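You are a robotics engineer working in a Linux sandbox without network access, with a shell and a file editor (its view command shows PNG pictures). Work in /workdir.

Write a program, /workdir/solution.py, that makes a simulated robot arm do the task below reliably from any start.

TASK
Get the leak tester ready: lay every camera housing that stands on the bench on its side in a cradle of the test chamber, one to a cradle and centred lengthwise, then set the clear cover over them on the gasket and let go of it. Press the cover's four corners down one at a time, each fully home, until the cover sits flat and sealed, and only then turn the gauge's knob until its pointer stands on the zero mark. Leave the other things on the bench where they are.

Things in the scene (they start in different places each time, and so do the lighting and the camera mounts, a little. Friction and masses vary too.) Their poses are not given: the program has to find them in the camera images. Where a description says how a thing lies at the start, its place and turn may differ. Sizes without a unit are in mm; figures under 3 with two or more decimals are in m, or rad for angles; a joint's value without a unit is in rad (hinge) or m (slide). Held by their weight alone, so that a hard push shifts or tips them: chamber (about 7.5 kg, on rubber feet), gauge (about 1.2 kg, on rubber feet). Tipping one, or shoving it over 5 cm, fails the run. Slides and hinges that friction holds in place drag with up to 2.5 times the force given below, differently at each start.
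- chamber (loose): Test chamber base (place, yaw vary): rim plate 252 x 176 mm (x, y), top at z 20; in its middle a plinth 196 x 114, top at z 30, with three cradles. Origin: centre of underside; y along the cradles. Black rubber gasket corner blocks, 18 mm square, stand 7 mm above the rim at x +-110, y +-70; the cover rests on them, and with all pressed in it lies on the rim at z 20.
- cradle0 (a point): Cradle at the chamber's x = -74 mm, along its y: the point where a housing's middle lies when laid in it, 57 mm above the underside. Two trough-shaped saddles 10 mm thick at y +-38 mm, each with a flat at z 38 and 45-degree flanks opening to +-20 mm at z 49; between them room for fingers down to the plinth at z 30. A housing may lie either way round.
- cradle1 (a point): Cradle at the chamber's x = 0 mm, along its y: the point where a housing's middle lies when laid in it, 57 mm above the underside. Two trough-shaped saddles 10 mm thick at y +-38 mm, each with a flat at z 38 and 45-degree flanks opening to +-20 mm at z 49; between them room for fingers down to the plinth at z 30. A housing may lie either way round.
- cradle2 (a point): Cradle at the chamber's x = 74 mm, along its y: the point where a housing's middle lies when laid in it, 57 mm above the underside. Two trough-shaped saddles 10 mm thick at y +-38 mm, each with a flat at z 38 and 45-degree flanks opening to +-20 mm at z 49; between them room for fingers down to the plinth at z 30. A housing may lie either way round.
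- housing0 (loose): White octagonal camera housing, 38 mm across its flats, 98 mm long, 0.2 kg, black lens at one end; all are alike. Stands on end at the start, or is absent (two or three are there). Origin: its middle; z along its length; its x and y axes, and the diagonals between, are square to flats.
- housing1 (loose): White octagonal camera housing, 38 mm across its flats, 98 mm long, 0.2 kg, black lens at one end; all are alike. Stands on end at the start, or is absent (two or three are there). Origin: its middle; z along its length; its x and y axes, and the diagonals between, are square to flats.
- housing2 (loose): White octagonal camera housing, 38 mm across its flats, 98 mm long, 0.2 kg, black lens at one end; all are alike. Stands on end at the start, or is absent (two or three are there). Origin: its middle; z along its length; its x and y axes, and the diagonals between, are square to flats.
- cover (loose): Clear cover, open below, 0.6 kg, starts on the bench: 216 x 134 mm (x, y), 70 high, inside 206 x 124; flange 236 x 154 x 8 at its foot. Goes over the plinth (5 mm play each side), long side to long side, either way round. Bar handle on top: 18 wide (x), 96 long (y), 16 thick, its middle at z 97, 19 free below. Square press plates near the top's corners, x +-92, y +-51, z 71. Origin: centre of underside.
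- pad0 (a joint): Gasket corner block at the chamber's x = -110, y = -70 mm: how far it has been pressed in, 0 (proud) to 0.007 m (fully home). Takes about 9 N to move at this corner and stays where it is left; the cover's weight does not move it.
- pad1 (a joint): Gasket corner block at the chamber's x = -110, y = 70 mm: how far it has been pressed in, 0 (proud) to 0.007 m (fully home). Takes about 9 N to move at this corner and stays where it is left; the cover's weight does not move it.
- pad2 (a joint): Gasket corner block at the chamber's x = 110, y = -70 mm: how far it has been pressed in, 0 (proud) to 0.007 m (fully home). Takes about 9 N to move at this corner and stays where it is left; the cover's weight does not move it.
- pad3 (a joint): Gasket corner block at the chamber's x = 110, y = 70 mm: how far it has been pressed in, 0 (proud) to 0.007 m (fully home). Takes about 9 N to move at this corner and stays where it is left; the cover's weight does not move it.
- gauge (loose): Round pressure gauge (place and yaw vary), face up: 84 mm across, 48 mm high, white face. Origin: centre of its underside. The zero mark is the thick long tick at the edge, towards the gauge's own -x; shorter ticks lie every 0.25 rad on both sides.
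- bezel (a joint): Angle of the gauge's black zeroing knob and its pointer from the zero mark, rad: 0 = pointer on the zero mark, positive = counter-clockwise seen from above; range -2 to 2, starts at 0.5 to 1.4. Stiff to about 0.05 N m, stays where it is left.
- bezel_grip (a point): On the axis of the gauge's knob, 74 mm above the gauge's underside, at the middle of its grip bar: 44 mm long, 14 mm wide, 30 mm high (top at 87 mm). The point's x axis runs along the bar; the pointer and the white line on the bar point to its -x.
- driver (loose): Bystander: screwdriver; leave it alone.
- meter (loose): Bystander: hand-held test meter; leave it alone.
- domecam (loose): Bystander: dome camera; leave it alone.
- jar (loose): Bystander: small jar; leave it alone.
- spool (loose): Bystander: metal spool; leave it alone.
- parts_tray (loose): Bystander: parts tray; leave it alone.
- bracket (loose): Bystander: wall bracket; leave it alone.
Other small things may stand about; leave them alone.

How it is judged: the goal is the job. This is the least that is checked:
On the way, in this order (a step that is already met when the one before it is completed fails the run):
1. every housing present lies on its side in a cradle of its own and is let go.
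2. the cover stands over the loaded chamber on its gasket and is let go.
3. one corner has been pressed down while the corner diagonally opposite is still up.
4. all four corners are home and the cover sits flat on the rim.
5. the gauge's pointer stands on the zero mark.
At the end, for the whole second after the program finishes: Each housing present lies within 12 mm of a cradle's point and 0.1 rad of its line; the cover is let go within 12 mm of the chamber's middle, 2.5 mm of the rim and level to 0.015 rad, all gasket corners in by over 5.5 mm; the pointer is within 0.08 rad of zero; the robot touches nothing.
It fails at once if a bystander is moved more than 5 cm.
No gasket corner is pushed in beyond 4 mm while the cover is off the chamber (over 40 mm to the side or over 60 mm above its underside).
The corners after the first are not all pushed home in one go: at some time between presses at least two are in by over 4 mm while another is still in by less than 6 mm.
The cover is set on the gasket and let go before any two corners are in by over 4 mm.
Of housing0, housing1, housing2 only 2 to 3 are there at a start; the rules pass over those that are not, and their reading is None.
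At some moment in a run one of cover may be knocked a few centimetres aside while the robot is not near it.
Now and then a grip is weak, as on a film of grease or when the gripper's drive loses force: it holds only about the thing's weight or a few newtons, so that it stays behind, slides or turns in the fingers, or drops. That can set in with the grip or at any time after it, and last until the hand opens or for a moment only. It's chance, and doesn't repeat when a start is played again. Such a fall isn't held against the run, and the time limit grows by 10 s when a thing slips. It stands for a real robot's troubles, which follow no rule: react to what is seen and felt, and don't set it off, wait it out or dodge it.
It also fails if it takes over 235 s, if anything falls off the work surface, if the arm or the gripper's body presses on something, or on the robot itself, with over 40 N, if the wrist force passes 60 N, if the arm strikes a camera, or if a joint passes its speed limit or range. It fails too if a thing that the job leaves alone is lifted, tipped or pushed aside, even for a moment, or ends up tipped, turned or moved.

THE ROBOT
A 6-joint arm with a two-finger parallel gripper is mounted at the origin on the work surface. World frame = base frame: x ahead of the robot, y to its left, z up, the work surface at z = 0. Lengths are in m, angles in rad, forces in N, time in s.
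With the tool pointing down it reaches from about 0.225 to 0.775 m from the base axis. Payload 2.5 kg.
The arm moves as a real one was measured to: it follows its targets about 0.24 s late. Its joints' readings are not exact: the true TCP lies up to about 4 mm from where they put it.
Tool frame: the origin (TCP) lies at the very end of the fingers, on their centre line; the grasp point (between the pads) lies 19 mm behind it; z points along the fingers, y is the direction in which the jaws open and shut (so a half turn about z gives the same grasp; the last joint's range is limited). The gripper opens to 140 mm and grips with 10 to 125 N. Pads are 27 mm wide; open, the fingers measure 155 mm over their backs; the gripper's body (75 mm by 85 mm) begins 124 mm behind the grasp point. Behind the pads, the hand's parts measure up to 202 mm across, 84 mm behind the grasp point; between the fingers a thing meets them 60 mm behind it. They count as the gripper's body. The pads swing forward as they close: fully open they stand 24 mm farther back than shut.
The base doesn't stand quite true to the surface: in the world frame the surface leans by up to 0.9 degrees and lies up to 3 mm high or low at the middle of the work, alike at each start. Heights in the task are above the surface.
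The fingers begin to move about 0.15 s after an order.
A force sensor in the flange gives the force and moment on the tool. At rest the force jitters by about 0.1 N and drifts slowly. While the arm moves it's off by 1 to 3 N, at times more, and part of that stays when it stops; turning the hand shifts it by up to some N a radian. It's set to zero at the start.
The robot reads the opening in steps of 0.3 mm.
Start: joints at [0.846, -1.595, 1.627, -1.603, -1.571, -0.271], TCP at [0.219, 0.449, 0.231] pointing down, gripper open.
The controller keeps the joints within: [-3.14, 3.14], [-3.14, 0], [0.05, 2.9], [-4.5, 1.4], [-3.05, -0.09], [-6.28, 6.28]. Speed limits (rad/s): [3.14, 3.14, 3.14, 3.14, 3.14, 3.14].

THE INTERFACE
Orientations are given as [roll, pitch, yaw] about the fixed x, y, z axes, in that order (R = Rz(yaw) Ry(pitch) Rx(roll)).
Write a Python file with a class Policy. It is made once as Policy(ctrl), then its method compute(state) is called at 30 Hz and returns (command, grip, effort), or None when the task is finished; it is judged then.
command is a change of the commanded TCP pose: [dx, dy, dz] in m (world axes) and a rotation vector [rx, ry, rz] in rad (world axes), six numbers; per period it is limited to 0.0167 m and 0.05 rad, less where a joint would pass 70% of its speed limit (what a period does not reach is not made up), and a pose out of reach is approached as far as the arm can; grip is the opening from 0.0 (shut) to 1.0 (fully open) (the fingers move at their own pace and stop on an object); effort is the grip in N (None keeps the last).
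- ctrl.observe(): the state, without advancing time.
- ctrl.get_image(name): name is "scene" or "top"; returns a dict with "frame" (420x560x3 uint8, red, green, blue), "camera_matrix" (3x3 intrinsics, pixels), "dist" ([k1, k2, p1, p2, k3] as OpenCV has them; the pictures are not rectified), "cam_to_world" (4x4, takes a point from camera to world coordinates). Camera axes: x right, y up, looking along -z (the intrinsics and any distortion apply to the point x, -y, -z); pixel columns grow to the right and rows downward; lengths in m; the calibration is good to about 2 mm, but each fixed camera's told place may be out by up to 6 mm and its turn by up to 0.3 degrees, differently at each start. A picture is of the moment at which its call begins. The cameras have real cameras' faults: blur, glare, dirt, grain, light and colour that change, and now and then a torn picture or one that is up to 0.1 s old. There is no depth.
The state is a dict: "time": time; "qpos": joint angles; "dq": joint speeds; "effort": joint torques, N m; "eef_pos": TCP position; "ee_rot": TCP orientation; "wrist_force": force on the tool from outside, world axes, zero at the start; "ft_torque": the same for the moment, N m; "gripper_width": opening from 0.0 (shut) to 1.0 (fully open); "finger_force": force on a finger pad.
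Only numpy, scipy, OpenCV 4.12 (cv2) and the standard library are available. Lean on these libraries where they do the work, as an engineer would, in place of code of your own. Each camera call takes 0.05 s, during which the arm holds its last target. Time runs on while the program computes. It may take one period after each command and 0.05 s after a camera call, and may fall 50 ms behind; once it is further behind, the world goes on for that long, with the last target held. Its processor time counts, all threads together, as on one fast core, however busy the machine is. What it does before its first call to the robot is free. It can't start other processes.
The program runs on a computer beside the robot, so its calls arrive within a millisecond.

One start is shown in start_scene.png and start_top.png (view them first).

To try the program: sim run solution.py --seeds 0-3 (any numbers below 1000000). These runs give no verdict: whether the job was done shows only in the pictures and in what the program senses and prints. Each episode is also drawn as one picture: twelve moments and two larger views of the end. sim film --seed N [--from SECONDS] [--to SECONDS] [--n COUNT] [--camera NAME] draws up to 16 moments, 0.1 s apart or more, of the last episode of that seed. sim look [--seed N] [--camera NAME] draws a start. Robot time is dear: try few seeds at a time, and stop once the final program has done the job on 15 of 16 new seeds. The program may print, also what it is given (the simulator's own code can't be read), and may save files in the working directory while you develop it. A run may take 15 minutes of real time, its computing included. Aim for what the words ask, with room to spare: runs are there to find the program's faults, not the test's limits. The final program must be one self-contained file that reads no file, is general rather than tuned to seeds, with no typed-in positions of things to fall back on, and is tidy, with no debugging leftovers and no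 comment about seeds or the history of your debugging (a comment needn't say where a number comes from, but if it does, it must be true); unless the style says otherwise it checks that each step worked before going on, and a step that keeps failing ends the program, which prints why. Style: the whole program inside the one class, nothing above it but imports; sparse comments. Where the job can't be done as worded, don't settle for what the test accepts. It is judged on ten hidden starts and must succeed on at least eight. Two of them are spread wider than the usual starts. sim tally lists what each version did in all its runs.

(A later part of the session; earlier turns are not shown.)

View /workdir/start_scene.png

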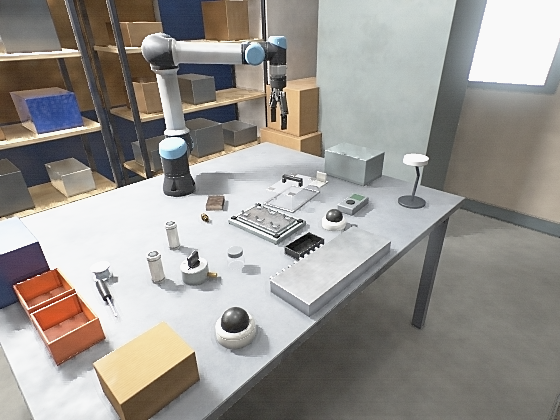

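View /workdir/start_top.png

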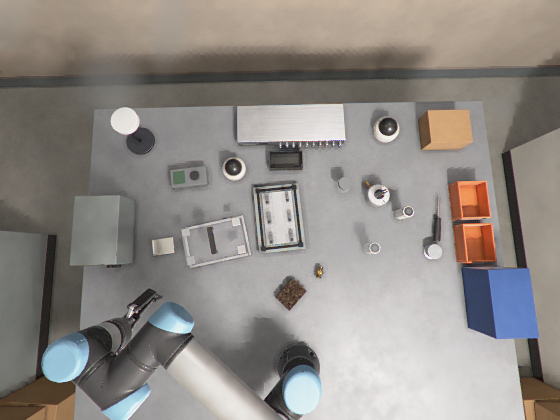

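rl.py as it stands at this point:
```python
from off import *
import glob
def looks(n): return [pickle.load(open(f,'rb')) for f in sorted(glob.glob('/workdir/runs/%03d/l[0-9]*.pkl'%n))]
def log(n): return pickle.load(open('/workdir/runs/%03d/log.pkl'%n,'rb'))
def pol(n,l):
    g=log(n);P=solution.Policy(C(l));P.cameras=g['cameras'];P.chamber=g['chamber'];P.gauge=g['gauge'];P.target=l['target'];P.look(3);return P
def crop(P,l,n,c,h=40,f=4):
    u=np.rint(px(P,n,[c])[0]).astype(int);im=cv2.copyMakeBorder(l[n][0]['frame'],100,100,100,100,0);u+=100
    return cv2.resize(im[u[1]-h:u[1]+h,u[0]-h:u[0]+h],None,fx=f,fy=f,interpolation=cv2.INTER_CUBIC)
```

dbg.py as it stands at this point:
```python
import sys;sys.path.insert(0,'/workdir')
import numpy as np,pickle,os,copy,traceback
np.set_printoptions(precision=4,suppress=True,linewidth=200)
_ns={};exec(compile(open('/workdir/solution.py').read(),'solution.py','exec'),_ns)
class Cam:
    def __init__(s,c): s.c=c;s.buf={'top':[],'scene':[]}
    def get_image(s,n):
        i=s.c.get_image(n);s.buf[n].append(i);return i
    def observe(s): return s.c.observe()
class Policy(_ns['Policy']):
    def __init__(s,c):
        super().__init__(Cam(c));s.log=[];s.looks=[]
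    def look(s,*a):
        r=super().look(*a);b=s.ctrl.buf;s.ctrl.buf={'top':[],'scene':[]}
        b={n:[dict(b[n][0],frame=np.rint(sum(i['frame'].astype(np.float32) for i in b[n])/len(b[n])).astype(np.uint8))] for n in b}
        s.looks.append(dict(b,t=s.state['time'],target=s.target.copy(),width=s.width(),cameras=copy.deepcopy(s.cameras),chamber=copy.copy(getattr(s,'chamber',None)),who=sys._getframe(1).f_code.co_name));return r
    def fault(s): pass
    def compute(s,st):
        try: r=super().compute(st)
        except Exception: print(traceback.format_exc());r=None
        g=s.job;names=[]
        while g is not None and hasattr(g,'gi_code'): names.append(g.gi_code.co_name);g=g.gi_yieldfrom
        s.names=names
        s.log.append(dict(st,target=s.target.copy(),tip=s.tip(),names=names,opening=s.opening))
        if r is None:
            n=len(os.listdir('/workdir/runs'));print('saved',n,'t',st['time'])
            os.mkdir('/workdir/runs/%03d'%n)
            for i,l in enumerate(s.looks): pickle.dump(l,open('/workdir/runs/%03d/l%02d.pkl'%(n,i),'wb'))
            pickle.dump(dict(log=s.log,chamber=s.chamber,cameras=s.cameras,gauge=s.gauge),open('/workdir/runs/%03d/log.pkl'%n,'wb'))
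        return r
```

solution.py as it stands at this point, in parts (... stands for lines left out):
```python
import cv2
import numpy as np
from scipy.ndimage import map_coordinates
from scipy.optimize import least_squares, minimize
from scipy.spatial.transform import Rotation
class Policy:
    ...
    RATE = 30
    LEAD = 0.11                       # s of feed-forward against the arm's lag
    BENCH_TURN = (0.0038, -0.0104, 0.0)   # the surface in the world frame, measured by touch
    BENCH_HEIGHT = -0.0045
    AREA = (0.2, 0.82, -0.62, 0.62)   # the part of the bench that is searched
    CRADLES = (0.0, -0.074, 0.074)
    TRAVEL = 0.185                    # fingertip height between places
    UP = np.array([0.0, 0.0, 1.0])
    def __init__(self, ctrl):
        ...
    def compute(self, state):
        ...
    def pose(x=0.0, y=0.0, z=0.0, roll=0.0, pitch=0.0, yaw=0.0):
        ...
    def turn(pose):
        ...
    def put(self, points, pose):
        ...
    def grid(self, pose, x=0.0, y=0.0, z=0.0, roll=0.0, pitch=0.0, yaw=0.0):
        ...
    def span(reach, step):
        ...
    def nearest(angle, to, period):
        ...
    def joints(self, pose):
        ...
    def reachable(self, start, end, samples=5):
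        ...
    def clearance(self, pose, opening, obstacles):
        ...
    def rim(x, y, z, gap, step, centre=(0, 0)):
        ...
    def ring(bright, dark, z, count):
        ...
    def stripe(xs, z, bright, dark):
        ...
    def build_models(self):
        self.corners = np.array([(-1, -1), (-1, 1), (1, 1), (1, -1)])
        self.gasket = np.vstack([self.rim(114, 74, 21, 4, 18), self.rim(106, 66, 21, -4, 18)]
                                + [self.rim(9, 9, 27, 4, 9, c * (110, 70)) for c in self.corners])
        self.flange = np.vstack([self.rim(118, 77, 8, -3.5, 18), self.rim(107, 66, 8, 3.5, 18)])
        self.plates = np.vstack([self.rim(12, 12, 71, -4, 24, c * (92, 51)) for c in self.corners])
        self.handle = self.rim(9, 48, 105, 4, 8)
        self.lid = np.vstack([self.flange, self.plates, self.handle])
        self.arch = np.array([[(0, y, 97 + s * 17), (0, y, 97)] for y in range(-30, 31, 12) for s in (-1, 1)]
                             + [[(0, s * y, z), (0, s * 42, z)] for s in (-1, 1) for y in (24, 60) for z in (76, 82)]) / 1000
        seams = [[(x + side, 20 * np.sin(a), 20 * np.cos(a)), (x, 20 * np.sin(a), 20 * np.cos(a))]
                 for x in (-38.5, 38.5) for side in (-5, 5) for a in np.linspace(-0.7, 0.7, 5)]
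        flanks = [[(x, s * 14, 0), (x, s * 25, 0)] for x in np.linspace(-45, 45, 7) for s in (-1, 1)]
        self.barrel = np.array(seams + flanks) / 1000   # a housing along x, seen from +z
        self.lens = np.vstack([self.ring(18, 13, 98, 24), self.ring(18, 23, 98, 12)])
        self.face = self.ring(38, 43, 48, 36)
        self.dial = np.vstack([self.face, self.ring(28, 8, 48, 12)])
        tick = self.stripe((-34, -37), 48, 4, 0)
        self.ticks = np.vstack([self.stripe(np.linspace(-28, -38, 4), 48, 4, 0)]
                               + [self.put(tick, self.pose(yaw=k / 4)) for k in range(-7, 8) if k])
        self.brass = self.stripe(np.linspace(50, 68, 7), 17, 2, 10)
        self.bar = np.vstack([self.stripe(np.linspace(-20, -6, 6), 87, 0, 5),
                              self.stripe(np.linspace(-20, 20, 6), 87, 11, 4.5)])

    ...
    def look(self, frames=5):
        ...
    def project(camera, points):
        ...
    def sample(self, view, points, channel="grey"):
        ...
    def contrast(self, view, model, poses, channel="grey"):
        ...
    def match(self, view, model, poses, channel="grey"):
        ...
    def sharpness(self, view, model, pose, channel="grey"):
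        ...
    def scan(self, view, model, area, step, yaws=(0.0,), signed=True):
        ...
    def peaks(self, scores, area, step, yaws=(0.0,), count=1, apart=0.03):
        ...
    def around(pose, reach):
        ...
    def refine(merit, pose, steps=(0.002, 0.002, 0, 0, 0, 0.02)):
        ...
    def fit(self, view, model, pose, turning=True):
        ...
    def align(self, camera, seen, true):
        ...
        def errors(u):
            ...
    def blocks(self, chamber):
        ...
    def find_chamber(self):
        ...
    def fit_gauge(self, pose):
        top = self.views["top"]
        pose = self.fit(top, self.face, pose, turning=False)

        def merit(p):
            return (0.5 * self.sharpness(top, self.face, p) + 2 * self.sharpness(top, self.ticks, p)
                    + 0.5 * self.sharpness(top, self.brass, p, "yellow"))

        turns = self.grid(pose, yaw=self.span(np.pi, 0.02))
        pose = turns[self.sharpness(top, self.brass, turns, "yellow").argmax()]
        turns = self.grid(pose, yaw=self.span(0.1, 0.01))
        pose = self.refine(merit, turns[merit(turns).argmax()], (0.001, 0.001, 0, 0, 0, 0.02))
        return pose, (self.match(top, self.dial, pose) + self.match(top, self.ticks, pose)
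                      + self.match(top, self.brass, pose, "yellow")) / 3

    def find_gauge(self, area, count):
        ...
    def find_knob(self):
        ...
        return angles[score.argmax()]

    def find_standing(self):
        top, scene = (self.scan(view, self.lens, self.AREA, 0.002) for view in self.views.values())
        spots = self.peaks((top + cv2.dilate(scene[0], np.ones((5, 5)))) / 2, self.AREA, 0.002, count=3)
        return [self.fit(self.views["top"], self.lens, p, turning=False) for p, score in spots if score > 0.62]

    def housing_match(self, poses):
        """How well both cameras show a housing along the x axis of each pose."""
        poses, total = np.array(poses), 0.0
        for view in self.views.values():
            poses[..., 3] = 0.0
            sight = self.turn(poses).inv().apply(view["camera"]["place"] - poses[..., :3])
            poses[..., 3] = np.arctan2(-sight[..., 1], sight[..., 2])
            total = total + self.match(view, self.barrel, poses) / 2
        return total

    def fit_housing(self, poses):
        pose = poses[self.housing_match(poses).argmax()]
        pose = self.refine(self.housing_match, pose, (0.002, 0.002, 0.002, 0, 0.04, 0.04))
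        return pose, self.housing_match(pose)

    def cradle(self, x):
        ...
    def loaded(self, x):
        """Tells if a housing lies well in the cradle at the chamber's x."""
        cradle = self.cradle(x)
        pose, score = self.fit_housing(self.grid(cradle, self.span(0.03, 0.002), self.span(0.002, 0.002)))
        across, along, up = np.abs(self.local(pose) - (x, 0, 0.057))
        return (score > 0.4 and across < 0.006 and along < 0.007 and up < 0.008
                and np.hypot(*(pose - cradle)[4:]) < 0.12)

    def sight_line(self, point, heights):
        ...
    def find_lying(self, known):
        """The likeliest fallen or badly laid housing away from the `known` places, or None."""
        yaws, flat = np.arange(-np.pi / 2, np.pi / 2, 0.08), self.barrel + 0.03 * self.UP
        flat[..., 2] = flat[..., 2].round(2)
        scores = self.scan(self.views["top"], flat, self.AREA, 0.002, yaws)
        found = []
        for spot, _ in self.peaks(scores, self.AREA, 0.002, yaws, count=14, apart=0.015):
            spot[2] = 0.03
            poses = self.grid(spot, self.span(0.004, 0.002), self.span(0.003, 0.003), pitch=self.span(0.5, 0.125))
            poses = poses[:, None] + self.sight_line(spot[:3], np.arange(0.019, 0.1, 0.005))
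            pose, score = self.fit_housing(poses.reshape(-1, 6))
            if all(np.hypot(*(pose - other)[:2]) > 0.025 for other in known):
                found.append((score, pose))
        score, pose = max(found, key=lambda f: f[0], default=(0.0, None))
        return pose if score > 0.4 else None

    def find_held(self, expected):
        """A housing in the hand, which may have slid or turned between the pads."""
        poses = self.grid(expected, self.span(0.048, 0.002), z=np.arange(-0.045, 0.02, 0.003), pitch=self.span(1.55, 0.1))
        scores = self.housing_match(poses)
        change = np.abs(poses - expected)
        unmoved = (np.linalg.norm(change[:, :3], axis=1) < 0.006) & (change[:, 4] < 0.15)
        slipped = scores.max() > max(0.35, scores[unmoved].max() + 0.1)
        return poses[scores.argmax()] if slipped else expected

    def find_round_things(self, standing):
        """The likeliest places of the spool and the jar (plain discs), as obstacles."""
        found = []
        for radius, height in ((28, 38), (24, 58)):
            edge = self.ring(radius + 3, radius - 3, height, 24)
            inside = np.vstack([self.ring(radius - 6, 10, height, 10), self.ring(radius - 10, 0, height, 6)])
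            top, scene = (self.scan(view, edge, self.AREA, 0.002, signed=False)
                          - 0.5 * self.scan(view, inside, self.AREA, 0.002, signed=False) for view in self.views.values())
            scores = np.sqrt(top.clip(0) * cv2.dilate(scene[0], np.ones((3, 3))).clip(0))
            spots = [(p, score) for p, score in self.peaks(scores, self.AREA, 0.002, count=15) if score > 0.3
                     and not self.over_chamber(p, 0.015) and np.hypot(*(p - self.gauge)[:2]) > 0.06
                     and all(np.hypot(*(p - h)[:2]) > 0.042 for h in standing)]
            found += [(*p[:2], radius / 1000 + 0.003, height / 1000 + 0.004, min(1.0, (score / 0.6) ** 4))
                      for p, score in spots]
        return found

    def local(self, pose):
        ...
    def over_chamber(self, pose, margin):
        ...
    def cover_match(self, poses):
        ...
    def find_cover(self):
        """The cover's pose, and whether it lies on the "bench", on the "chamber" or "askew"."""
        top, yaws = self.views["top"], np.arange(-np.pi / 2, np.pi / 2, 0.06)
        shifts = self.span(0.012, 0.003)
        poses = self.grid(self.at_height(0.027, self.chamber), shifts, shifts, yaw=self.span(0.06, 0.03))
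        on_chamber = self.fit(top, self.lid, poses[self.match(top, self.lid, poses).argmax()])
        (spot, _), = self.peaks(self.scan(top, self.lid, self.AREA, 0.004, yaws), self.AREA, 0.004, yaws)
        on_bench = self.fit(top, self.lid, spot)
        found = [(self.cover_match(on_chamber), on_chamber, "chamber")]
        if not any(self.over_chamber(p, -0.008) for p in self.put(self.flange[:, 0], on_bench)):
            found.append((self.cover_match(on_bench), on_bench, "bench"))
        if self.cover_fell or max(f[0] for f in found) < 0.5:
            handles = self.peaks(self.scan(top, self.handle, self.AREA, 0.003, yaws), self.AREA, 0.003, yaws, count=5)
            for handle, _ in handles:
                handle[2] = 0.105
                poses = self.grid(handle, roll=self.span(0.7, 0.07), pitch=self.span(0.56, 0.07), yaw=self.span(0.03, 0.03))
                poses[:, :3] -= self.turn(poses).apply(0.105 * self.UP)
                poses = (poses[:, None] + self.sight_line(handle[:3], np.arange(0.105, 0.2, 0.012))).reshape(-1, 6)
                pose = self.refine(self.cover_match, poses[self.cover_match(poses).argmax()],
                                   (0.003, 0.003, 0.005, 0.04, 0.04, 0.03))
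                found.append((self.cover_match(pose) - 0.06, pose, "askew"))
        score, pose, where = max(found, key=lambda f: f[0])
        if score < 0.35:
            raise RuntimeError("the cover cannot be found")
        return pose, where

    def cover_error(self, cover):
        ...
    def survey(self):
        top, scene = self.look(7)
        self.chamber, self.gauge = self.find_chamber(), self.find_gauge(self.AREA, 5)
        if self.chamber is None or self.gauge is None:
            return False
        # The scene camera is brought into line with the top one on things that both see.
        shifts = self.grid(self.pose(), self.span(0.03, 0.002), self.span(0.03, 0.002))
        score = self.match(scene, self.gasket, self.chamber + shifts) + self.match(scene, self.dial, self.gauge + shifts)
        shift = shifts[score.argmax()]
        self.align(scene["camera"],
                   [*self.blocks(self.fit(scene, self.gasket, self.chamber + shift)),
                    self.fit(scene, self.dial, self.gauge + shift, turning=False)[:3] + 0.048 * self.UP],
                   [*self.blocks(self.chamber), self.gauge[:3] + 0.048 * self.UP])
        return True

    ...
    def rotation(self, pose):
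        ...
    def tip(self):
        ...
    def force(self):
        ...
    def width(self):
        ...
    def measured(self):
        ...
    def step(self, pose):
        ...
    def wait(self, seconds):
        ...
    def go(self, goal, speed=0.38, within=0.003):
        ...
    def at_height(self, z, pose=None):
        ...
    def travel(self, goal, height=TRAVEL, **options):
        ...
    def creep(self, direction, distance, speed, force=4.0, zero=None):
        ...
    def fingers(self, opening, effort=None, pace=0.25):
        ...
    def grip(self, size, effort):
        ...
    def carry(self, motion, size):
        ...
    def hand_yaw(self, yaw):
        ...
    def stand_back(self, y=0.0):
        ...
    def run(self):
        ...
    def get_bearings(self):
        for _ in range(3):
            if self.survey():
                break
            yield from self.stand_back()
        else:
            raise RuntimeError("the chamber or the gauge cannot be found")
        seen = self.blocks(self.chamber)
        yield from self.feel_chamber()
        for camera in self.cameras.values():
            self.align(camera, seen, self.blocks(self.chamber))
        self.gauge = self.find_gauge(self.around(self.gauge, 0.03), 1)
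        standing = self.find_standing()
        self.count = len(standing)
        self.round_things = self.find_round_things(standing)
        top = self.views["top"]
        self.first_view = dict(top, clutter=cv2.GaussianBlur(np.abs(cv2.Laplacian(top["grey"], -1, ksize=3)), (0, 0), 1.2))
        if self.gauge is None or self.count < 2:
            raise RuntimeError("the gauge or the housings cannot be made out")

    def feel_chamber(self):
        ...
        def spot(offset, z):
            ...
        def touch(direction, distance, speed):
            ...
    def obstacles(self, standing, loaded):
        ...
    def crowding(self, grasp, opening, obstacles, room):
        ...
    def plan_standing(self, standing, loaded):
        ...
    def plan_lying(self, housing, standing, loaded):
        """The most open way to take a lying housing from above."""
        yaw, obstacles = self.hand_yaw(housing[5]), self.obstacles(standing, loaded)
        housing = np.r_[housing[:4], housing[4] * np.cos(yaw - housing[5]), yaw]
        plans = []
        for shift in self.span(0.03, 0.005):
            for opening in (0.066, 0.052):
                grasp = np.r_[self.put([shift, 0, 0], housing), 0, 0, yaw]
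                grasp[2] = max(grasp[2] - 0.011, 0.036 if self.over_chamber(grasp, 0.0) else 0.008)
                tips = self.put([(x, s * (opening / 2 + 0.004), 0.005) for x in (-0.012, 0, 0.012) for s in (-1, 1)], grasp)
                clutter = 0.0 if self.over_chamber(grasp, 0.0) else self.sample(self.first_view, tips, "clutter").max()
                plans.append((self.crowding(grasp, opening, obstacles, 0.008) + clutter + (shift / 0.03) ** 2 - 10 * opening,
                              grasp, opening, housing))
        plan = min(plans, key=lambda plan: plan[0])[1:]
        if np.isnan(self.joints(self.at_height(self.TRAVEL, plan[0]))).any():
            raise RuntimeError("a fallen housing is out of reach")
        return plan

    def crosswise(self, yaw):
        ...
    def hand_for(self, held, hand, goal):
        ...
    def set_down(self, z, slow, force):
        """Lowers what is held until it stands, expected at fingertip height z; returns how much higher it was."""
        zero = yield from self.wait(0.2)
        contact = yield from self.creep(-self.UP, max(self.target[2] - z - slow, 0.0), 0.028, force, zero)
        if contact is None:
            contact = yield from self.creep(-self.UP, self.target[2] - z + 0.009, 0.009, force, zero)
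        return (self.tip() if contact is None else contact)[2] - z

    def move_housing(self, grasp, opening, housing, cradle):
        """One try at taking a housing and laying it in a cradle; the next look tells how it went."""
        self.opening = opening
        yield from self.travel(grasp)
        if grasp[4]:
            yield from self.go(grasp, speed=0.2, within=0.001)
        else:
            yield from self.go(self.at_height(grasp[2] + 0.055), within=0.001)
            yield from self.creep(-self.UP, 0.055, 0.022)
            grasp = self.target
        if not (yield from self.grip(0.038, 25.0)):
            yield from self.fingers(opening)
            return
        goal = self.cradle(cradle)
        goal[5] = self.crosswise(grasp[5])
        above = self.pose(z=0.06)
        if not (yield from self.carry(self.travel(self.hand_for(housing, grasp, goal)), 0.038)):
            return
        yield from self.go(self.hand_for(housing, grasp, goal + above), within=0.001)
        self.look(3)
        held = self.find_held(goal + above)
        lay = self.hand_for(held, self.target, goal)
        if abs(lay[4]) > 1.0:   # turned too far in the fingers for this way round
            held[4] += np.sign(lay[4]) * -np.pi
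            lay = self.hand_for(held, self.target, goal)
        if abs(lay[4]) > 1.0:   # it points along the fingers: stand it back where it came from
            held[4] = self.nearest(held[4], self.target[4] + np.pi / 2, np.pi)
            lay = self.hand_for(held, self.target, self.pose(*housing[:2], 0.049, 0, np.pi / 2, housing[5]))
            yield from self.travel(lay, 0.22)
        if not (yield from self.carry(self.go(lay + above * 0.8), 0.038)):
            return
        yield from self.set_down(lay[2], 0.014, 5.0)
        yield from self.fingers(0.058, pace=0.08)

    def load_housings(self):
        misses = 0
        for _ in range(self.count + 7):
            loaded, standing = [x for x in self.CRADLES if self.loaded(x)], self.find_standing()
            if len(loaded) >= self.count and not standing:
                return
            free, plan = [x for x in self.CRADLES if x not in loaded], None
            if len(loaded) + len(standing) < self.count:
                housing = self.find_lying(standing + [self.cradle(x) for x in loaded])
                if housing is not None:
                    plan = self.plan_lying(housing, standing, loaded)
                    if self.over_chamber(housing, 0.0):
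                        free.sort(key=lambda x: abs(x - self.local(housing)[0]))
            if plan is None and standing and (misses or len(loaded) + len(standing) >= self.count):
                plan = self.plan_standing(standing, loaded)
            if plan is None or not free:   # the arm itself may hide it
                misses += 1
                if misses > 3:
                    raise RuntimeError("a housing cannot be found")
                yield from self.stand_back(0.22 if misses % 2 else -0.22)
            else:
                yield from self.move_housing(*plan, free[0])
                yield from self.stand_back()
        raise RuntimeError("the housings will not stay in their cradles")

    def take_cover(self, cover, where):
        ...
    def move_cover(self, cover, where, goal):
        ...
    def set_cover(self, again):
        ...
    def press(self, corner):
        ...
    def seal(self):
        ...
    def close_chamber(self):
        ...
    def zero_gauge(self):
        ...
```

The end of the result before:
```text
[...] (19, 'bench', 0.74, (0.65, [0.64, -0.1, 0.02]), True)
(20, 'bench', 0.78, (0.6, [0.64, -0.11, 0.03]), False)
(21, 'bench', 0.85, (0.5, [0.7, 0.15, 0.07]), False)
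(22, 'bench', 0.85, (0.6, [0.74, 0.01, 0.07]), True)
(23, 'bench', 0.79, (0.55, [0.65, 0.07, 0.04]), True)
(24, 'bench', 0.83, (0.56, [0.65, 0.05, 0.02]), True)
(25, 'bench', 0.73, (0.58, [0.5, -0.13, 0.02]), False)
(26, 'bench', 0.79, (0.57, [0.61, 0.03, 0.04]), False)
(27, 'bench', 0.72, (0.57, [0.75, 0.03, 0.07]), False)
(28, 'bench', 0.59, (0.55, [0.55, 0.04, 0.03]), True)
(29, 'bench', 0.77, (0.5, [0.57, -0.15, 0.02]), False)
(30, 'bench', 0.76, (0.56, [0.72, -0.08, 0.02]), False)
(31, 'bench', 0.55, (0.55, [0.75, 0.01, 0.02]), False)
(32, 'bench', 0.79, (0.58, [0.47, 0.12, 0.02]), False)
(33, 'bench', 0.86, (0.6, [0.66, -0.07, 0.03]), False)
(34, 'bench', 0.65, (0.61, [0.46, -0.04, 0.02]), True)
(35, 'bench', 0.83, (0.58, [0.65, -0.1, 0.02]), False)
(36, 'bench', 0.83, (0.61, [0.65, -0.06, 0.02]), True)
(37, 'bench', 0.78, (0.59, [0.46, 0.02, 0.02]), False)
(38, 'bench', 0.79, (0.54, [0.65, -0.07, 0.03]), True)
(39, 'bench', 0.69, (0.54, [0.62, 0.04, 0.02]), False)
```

```bash
cd /workdir; python3 - <<'E'
s=open('solution.py').read()
a=s.index("        seams = [[");b=s.index("        self.lens =")
s=s[:a]+'''        seams = [[(x + side, 20.5 * np.sin(a), 20.5 * np.cos(a)), (x, 20.5 * np.sin(a), 20.5 * np.cos(a))]
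                 for side in (-4.5, 4.5) for x in (-38.5, 38.5) for a in np.linspace(-0.7, 0.7, 5)]
        flanks = [[(x, s * 14, 0), (x, s * 25, 0)] for x in np.linspace(-45, 45, 7) for s in (-1, 1)]
        even = [[(x, y, 19), (x + 20, y, 19)] for x in (-30, -10, 10) for y in (-8, 8)]
        self.barrel = np.array(seams + flanks + even) / 1000   # a housing along x, seen from +z
'''+s[b:]
a=s.index("    def housing_match");b=s.index("    def fit_housing")
s=s[:a]+'''    def barrel_match(self, view, poses):
        rise = np.tanh(self.contrast(view, self.barrel, poses) / 0.1)
        seams = np.minimum(rise[..., :10], rise[..., 10:20]).mean(-1)
        return 0.55 * seams + 0.45 * rise[..., 20:34].mean(-1) - 0.25 * np.abs(rise[..., 34:]).mean(-1)

    def housing_match(self, poses):
        """How well both cameras show a housing, not there at the start, along the x axis of each pose."""
        poses, total = np.array(poses), 0.0
        for name, view in self.views.items():
            poses[..., 3] = 0.0
            sight = self.turn(poses).inv().apply(view["camera"]["place"] - poses[..., :3])
            poses[..., 3] = np.arctan2(-sight[..., 1], sight[..., 2])
            total += (self.barrel_match(view, poses) - 0.7 * self.barrel_match(self.first[name], poses).clip(0)) / 2
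        return total

'''+s[b:]
s=s.replace('''        yaws, flat = np.arange(-np.pi / 2, np.pi / 2, 0.08), self.barrel + 0.03 * self.UP
        flat[..., 2] = flat[..., 2].round(2)
        scores = self.scan(self.views["top"], flat, self.AREA, 0.002, yaws)
''','''        yaws, flat = np.arange(-np.pi / 2, np.pi / 2, 0.08), self.barrel[:34] + 0.03 * self.UP
        flat[..., 2] = flat[..., 2].round(2)
        now, before = (self.scan(views["top"], flat, self.AREA, 0.002, yaws) for views in (self.views, self.first))
        scores = now - 0.7 * before.clip(0)
''')
s=s.replace('''        top = self.views["top"]
        self.first_view = dict(top, clutter=cv2.GaussianBlur(np.abs(cv2.Laplacian(top["grey"], -1, ksize=3)), (0, 0), 1.2))
''','').replace("self.first_view","self.first[\"top\"]")
s=s.replace('''        top, scene = self.look(7)
''','''        top, scene = self.look(7)
        self.first = self.views
        top["clutter"] = cv2.GaussianBlur(np.abs(cv2.Laplacian(top["grey"], -1, ksize=3)), (0, 0), 1.2)
''')
s=s.replace("if self.cover_fell or max(f[0] for f in found) < 0.5:","if self.cover_fell or max(self.match(top, self.lid, f[1]) for f in found) < 0.5:")
open('solution.py','w').write(s)
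s=open('rl.py').read()
s=s.replace("P.target=l['target'];P.look(3)","P.target=l['target'];P.ctrl=C(looks(n)[0]);P.look(3);P.first=P.views;P.ctrl=C(l);P.look(3)")
open('rl.py','w').write(s)
E
cat > t1.py <<'E'
from rl import *
for n in map(int,sys.argv[1:]):
  ls=looks(n)
  for i,l in enumerate(ls):
    P=pol(n,l);t=time.time()
    if l['who']=='move_housing':
        e=P.cradle(P.CRADLES[i//2])+P.pose(z=.05);p,s=P.fit_housing(P.grid(e,P.span(.004,.002)));h=P.find_held(e)
        print(n,i,'held',round(s,2),(p-e),h is e,h-e,round(P.housing_match(h),2),round(time.time()-t,2))
    elif l['who']!='set_cover' and 0<i<11:
        o=[]
        for x in P.CRADLES:
            c=P.cradle(x);p,s=P.fit_housing(P.grid(c,P.span(.03,.002),P.span(.002,.002)));o.append('%.2f %s %s'%(s,np.r_[(P.local(p)-(x,0,.057))*1000,(p-c)[4:]*100].round().astype(int),P.loaded(x)))
        print(n,i,o)
        if i in(2,6):
            f=P.fit_housing;R=[]
            P.fit_housing=lambda p:(R.append(f(p)),R[-1])[1];t=time.time();P.find_lying([]);print('    ',[(round(float(s),2),(P.local(p)*1000).round().astype(int).tolist()) for p,s in sorted(R,key=lambda r:-r[1])[:7]],round(time.time()-t,1))
E
export OMP_NUM_THREADS=1 OPENBLAS_NUM_THREADS=1; python3 t1.py 0 1 2
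```

```text
0 1 held 0.2 [ 0.001 -0.004  0.003  0.     0.058  0.007] True [0. 0. 0. 0. 0. 0.] -0.03 1.3
0 2 ['0.66 [ 1 -2  1  0 -1] True', '-0.10 [-4  7 -3 -1  7] False', '-0.09 [ 4  6 -1 -2  3] False']
     [(0.65, [0, -2, 59]), (0.35, [-1, -22, 64]), (0.29, [-1, 32, 57]), (0.26, [3, 13, 59]), (0.21, [0, -40, 54]), (0.19, [3, 73, 57]), (0.19, [-278, 246, 58])] 1.8
0 3 held 0.42 [ 0.001 -0.     0.003  0.     0.024  0.04 ] True [0. 0. 0. 0. 0. 0.] 0.22 1.31
0 4 ['0.65 [ 0 -2  2  0  1] True', '0.49 [ 0  0  2  0 -1] True', '-0.07 [  3 -23   3  -2  -6] False']
0 5 held 0.33 [ 0.001 -0.001  0.006  0.    -0.002 -0.056] True [0. 0. 0. 0. 0. 0.] 0.11 1.29
0 6 ['0.52 [ 1 -3  0  4  3] True', '0.49 [-3  0  2 -2  2] True', '0.71 [-3 -1  2 -3  1] True']
     [(0.71, [71, -1, 59]), (0.52, [1, -3, 57]), (0.49, [-76, 0, 59]), (0.32, [6, 8, 14]), (0.3, [-5, -19, 82]), (0.28, [73, 19, 59]), (0.24, [-79, 15, 84])] 1.8
0 9 ['0.25 [-2 -3  3  3  2] False', '0.13 [ 0  0  1  1 -3] False', '0.57 [ 0 -2  1  3  2] True']
0 10 ['0.23 [-2 -2  1  2  0] False', '0.17 [ 1  0  1  4 -3] False', '0.56 [ 0 -2  0  2  2] True']
1 1 held 0.27 [ 0.001 -0.003  0.002  0.     0.066 -0.008] True [0. 0. 0. 0. 0. 0.] 0.06 1.25
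1 2 ['0.62 [ 0 -2  0  1  0] True', '-0.00 [ -7 -24  -1   8   1] False', '0.00 [ 5  5 -2 -3  0] False']
     [(0.62, [1, -2, 57]), (0.38, [2, 10, 61]), (0.25, [-2, -23, 64]), (0.25, [-54, -192, 54]), (0.17, [-17, 37, 46]), (0.13, [-246, 25, 98]), (0.13, [-253, 49, 79])] 1.8
1 3 held 0.55 [ 0.003 -0.002  0.002  0.     0.005 -0.008] True [0. 0. 0. 0. 0. 0.] 0.24 1.42
1 4 ['0.65 [ 0 -2  0  1  0] True', '0.68 [ 0 -1  5  2  1] True', '-0.01 [ 5  6  0 -4 -1] False']
1 5 held 0.25 [ 0.002 -0.    -0.     0.    -0.002  0.004] True [0. 0. 0. 0. 0. 0.] 0.17 1.39
1 6 ['0.56 [-1 -2  1  0  2] True', '0.69 [ 0 -1  5  2  3] True', '0.71 [ 0  0  2 -1  2] True']
     [(0.71, [74, 0, 60]), (0.69, [-74, -1, 62]), (0.56, [-1, -2, 58]), (0.38, [-68, -22, 66]), (0.36, [8, -23, 64]), (0.34, [-65, 20, 69]), (0.34, [14, 0, 72])] 2.0
1 9 ['0.23 [ 0 -2  1  4  1] False', '0.32 [ 1 -1  1  0  4] False', '0.47 [ 0  1  1 -1  2] True']
1 10 ['0.23 [-1 -1 -1  5  2] False', '0.20 [ 1 -2 -1  5  6] False', '0.34 [ 0  1 -1 -3  5] False']
2 1 held 0.42 [ 0.001 -0.     0.     0.    -0.     0.025] True [0. 0. 0. 0. 0. 0.] 0.3 1.51
2 2 ['0.78 [ 0 -1  2  4  0] True', '0.11 [-2  1 -2  3  5] False', '0.07 [ 4  4 -3 -8  0] False']
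     [(0.77, [0, -1, 59]), (0.31, [17, -3, 78]), (0.26, [-72, 1, 18]), (0.23, [-293, -28, 71]), (0.19, [-321, 83, 40]), (0.17, [-335, 70, 34]), (0.13, [-307, 68, 18])] 1.7
2 3 held 0.39 [ 0.    -0.002  0.003  0.     0.033 -0.019] True [0. 0. 0. 0. 0. 0.] 0.25 1.33
2 4 ['0.76 [ 0 -1  2  4  0] True', '0.78 [-2 -2  3  2  1] True', '0.08 [ 4  4 -3 -8  0] False']
2 5 held 0.24 [-0.002 -0.002  0.     0.     0.037 -0.003] True [0. 0. 0. 0. 0. 0.] -0.07 1.2
2 6 ['0.74 [-1  0  2  2  2] True', '0.74 [-2 -2  3  2  1] True', '0.73 [ 0 -2  0  3  2] True']
     [(0.74, [-1, 0, 59]), (0.74, [-76, -2, 60]), (0.73, [74, -2, 57]), (0.44, [75, 12, 59]), (0.34, [25, -4, 19]), (0.31, [-68, 11, 64]), (0.28, [-62, 2, 70])] 1.8
2 9 ['0.38 [-4  1  2  2  2] False', '0.16 [ 0 -2 -1  3  1] False', '0.56 [ 1 -2 -1  2  3] True']
2 10 ['0.41 [-3  0  2  3  2] True', '0.10 [-1  0  0 -2 -3] False', '0.51 [ 0 -1  0 -1  2] True']
```

```bash
cd /workdir; python3 - <<'E'
s=open('solution.py').read()
a=s.index("    def find_held");b=s.index("    def find_round_things")
s=s[:a]+'''    def find_held(self, expected):
        """A housing in the hand, which may have slid or turned between the pads."""
        play = self.span(0.004, 0.002)
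        _, unmoved = self.fit_housing(self.grid(expected, play, z=play))
        if unmoved > 0.4:
            return expected
        pose, score = self.fit_housing(self.grid(expected, self.span(0.048, 0.002), z=np.arange(-0.044, 0.02, 0.004),
                                                 pitch=self.span(1.5, 0.1)))
        if score < max(0.3, unmoved + 0.1):
            return expected
        return np.r_[pose[:3], 0, pose[4], expected[5]]

'''+s[b:]
s=s.replace("self.grid(cradle, self.span(0.03, 0.002), self.span(0.002, 0.002))","self.grid(cradle, self.span(0.05, 0.002), self.span(0.002, 0.002), 0.002)")
s=s.replace("return (score > 0.4 and across","return (score > 0.28 and across").replace("return pose if score > 0.4 else None","return pose if score > 0.3 else None")
s=s.replace("> 0.025 for other in known","> 0.028 for other in known")
s=s.replace("self.find_lying(standing + [self.cradle(x) for x in loaded])","self.find_lying(standing + [p for x in loaded for p in self.grid(self.cradle(x), self.span(0.06, 0.02))])")
open('solution.py','w').write(s)
s=open('dbg.py').read()
s=s.replace("    def fault(s): pass\n",'''    def say(s,*a): print('%.1f'%s.state['time'],*a)
    def grip(s,size,effort):
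        ok=yield from super().grip(size,effort)
        if not ok: s.say('grip failed',size,round(s.width(),4),s.state['finger_force'])
        if ok:
            k='%d:%d'%(round(size*1000),s.n.setdefault(size,0));s.n[size]+=1
            if k in F.get('drop',{}): s.drop=(s.state['time']+F['drop'][k],size);s.say('will drop',k)
        return ok
    def carry(s,m,size):
        ok=yield from super().carry(m,size)
        if not ok: s.say('LOST',size,s.tip())
        return ok
    def move_housing(s,grasp,opening,housing,cradle):
        k=str(s.n.get(.038,0));s.say('housing',housing,'grasp',grasp,opening,'->',cradle)
        if k in F.get('shift',{}):
            dz,dp=F['shift'][k];d=s.pose(z=dz,pitch=dp*np.sign(-grasp[4]));h2=housing+d;grasp=s.hand_for(housing,grasp,h2);housing=h2;s.say('shifted',dz,dp)
        yield from super().move_housing(grasp,opening,housing,cradle)
    def find_held(s,e):
        h=super().find_held(e)
        if h is not e: s.say('SLID',h-e,round(s.housing_match(h),2))
        return h
    def find_lying(s,k):
        h=super().find_lying(k);s.say('lying',h,None if h is None else round(s.housing_match(h),2));return h
    def set_down(s,*a):
        r=yield from super().set_down(*a);s.say('down %.1f'%(r*1000),'w %.1f'%(s.width()*1000));return r
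    def find_cover(s):
        c,w=super().find_cover();s.say('cover',w,c,round(s.cover_match(c),2),s.local(c)[:2] if w=='chamber' else '');return c,w
    def press(s,c):
        i=len(s.log);ok=yield from super().press(c);L=[r for r in s.log[i:] if r['names'][-1]=='press' and r['finger_force']>1]
        s.say('press',ok,'from %.1f to %.1f'%(L[0]['tip'][2]*1000,L[-1]['tip'][2]*1000) if L else None,'side',(np.max([np.hypot(*(r['wrist_force']-L[0]['wrist_force'])[:2]) for r in L]).round(1),(L[-1]['tip']-L[0]['tip'])[:2]*1000) if L else 0);return ok
    def creep(s,*a,**k):
        r=yield from super().creep(*a,**k)
        if s.names[-2:-1]==['seal']: s.say('flat',r)
        return r
    def find_knob(s):
        a=super().find_knob();s.say('gauge',s.gauge[[0,1,5]],'knob %.2f'%a);return a
''')
s=s.replace("s.log=[];s.looks=[]","s.log=[];s.looks=[];s.n={};s.drop=None;s.names=[]")
s=s.replace("        g=s.job;","        if r is not None and s.drop and 0<st['time']-s.drop[0]<.45: r=(r[0],(s.drop[1]+.014)/.14,r[2])\n        g=s.job;")
s=s.replace("class Cam:","import json;F=json.load(open('/workdir/faults.json'))\nclass Cam:")
open('dbg.py','w').write(s)
E
echo '{"drop":{"38:0":1.5,"18:0":2.2},"shift":{"2":[0.025,0]}}' > faults.json; sim run dbg.py --seeds 3
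```

```text
seed 3: stopped at 235.01 s: out of time (235.01 s, 16.18 s of it while the program computed)
  peaks (forces smoothed over 0.04 s; joint_speed as a share of its limit): {'wrist_N': 38.36, 'joint_speed': 0.46}
  printed:
    12.7 cover bench [0.4923 0.4035 0.     0.     0.     1.1721] 0.78 
    12.7 housing [ 0.3521 -0.3079  0.049   0.      1.5708  1.3963] grasp [ 0.3506 -0.3163  0.0435  0.      0.7854  1.3963] 0.066 -> 0.0
    18.9 will drop 38:0
    21.5 LOST 0.038 [ 0.5108 -0.0069  0.1841]
    22.5 lying [ 0.4002 -0.2464  0.0185  0.      0.0173  1.0171] 0.6
    22.5 housing [ 0.4002 -0.2464  0.0185  0.      0.0173  1.0171] grasp [ 0.4002 -0.2464  0.008   0.      0.      1.0171] 0.066 -> 0.0
    39.1 down 0.0 w 36.8
    41.5 housing [ 0.5007 -0.2477  0.049   0.      1.5708  1.5708] grasp [ 0.5007 -0.2562  0.0435  0.      0.7854  1.5708] 0.066 -> -0.074
    41.5 shifted 0.025 0
    49.0 SLID [-0.0014  0.0233 -0.0452  0.      0.1132  0.    ] 0.5
    55.1 down -8.9 w 38.3
    57.5 housing [ 0.5507 -0.3321  0.049   0.      1.5708  2.618 ] grasp [ 0.558  -0.3364  0.0435  0.      0.7854  2.618 ] 0.066 -> 0.074
    70.9 down -0.3 w 38.3
    73.6 cover bench [0.4375 0.3994 0.     0.     0.     1.1611] 0.79 
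    84.5 will drop 18:0
    87.8 LOST 0.018 [0.5324 0.0268 0.185 ]
    89.4 cover askew [ 0.5255  0.1149  0.0443 -0.5688 -0.0106 -0.0175] 0.64 
    110.8 down -4.1 w 16.4
    113.8 cover askew [ 0.4347  0.3988 -0.0029  0.0224 -0.0356  1.1625] 0.83 
    133.4 down -2.6 w 16.4
    136.4 cover askew [ 0.4353  0.3989 -0.003   0.0239 -0.0422  1.1666] 0.83 
    156.0 down -2.5 w 16.4
    158.9 cover askew [ 0.435   0.399  -0.0032  0.0422 -0.0133  1.1681] 0.83 
    178.6 down -1.2 w 16.4
    181.5 cover bench [0.4365 0.3982 0.     0.     0.     1.1637] 0.77 
    181.5 cover bench [0.4365 0.3982 0.     0.     0.     1.1637] 0.77 
    202.5 down -0.4 w 16.7
    204.8 cover chamber [0.5322 0.0279 0.027  0.     0.     0.0266] 0.82 [-0.      0.0003]
    212.2 press True from 96.7 to 91.0 side (np.float64(5.7), array([-2.4185, -3.5099]))
    218.4 press True from 96.7 to 90.0 side (np.float64(3.5), array([-2.5289,  0.0189]))
    225.1 press True from 96.6 to 90.4 side (np.float64(4.8), array([1.7837, 3.2836]))
    231.8 press True from 96.6 to 89.2 side (np.float64(3.8), array([ 1.7346, -0.494 ]))
seed 3 drawn, picture: /workdir/pics/film_48_3.png
1 run
```

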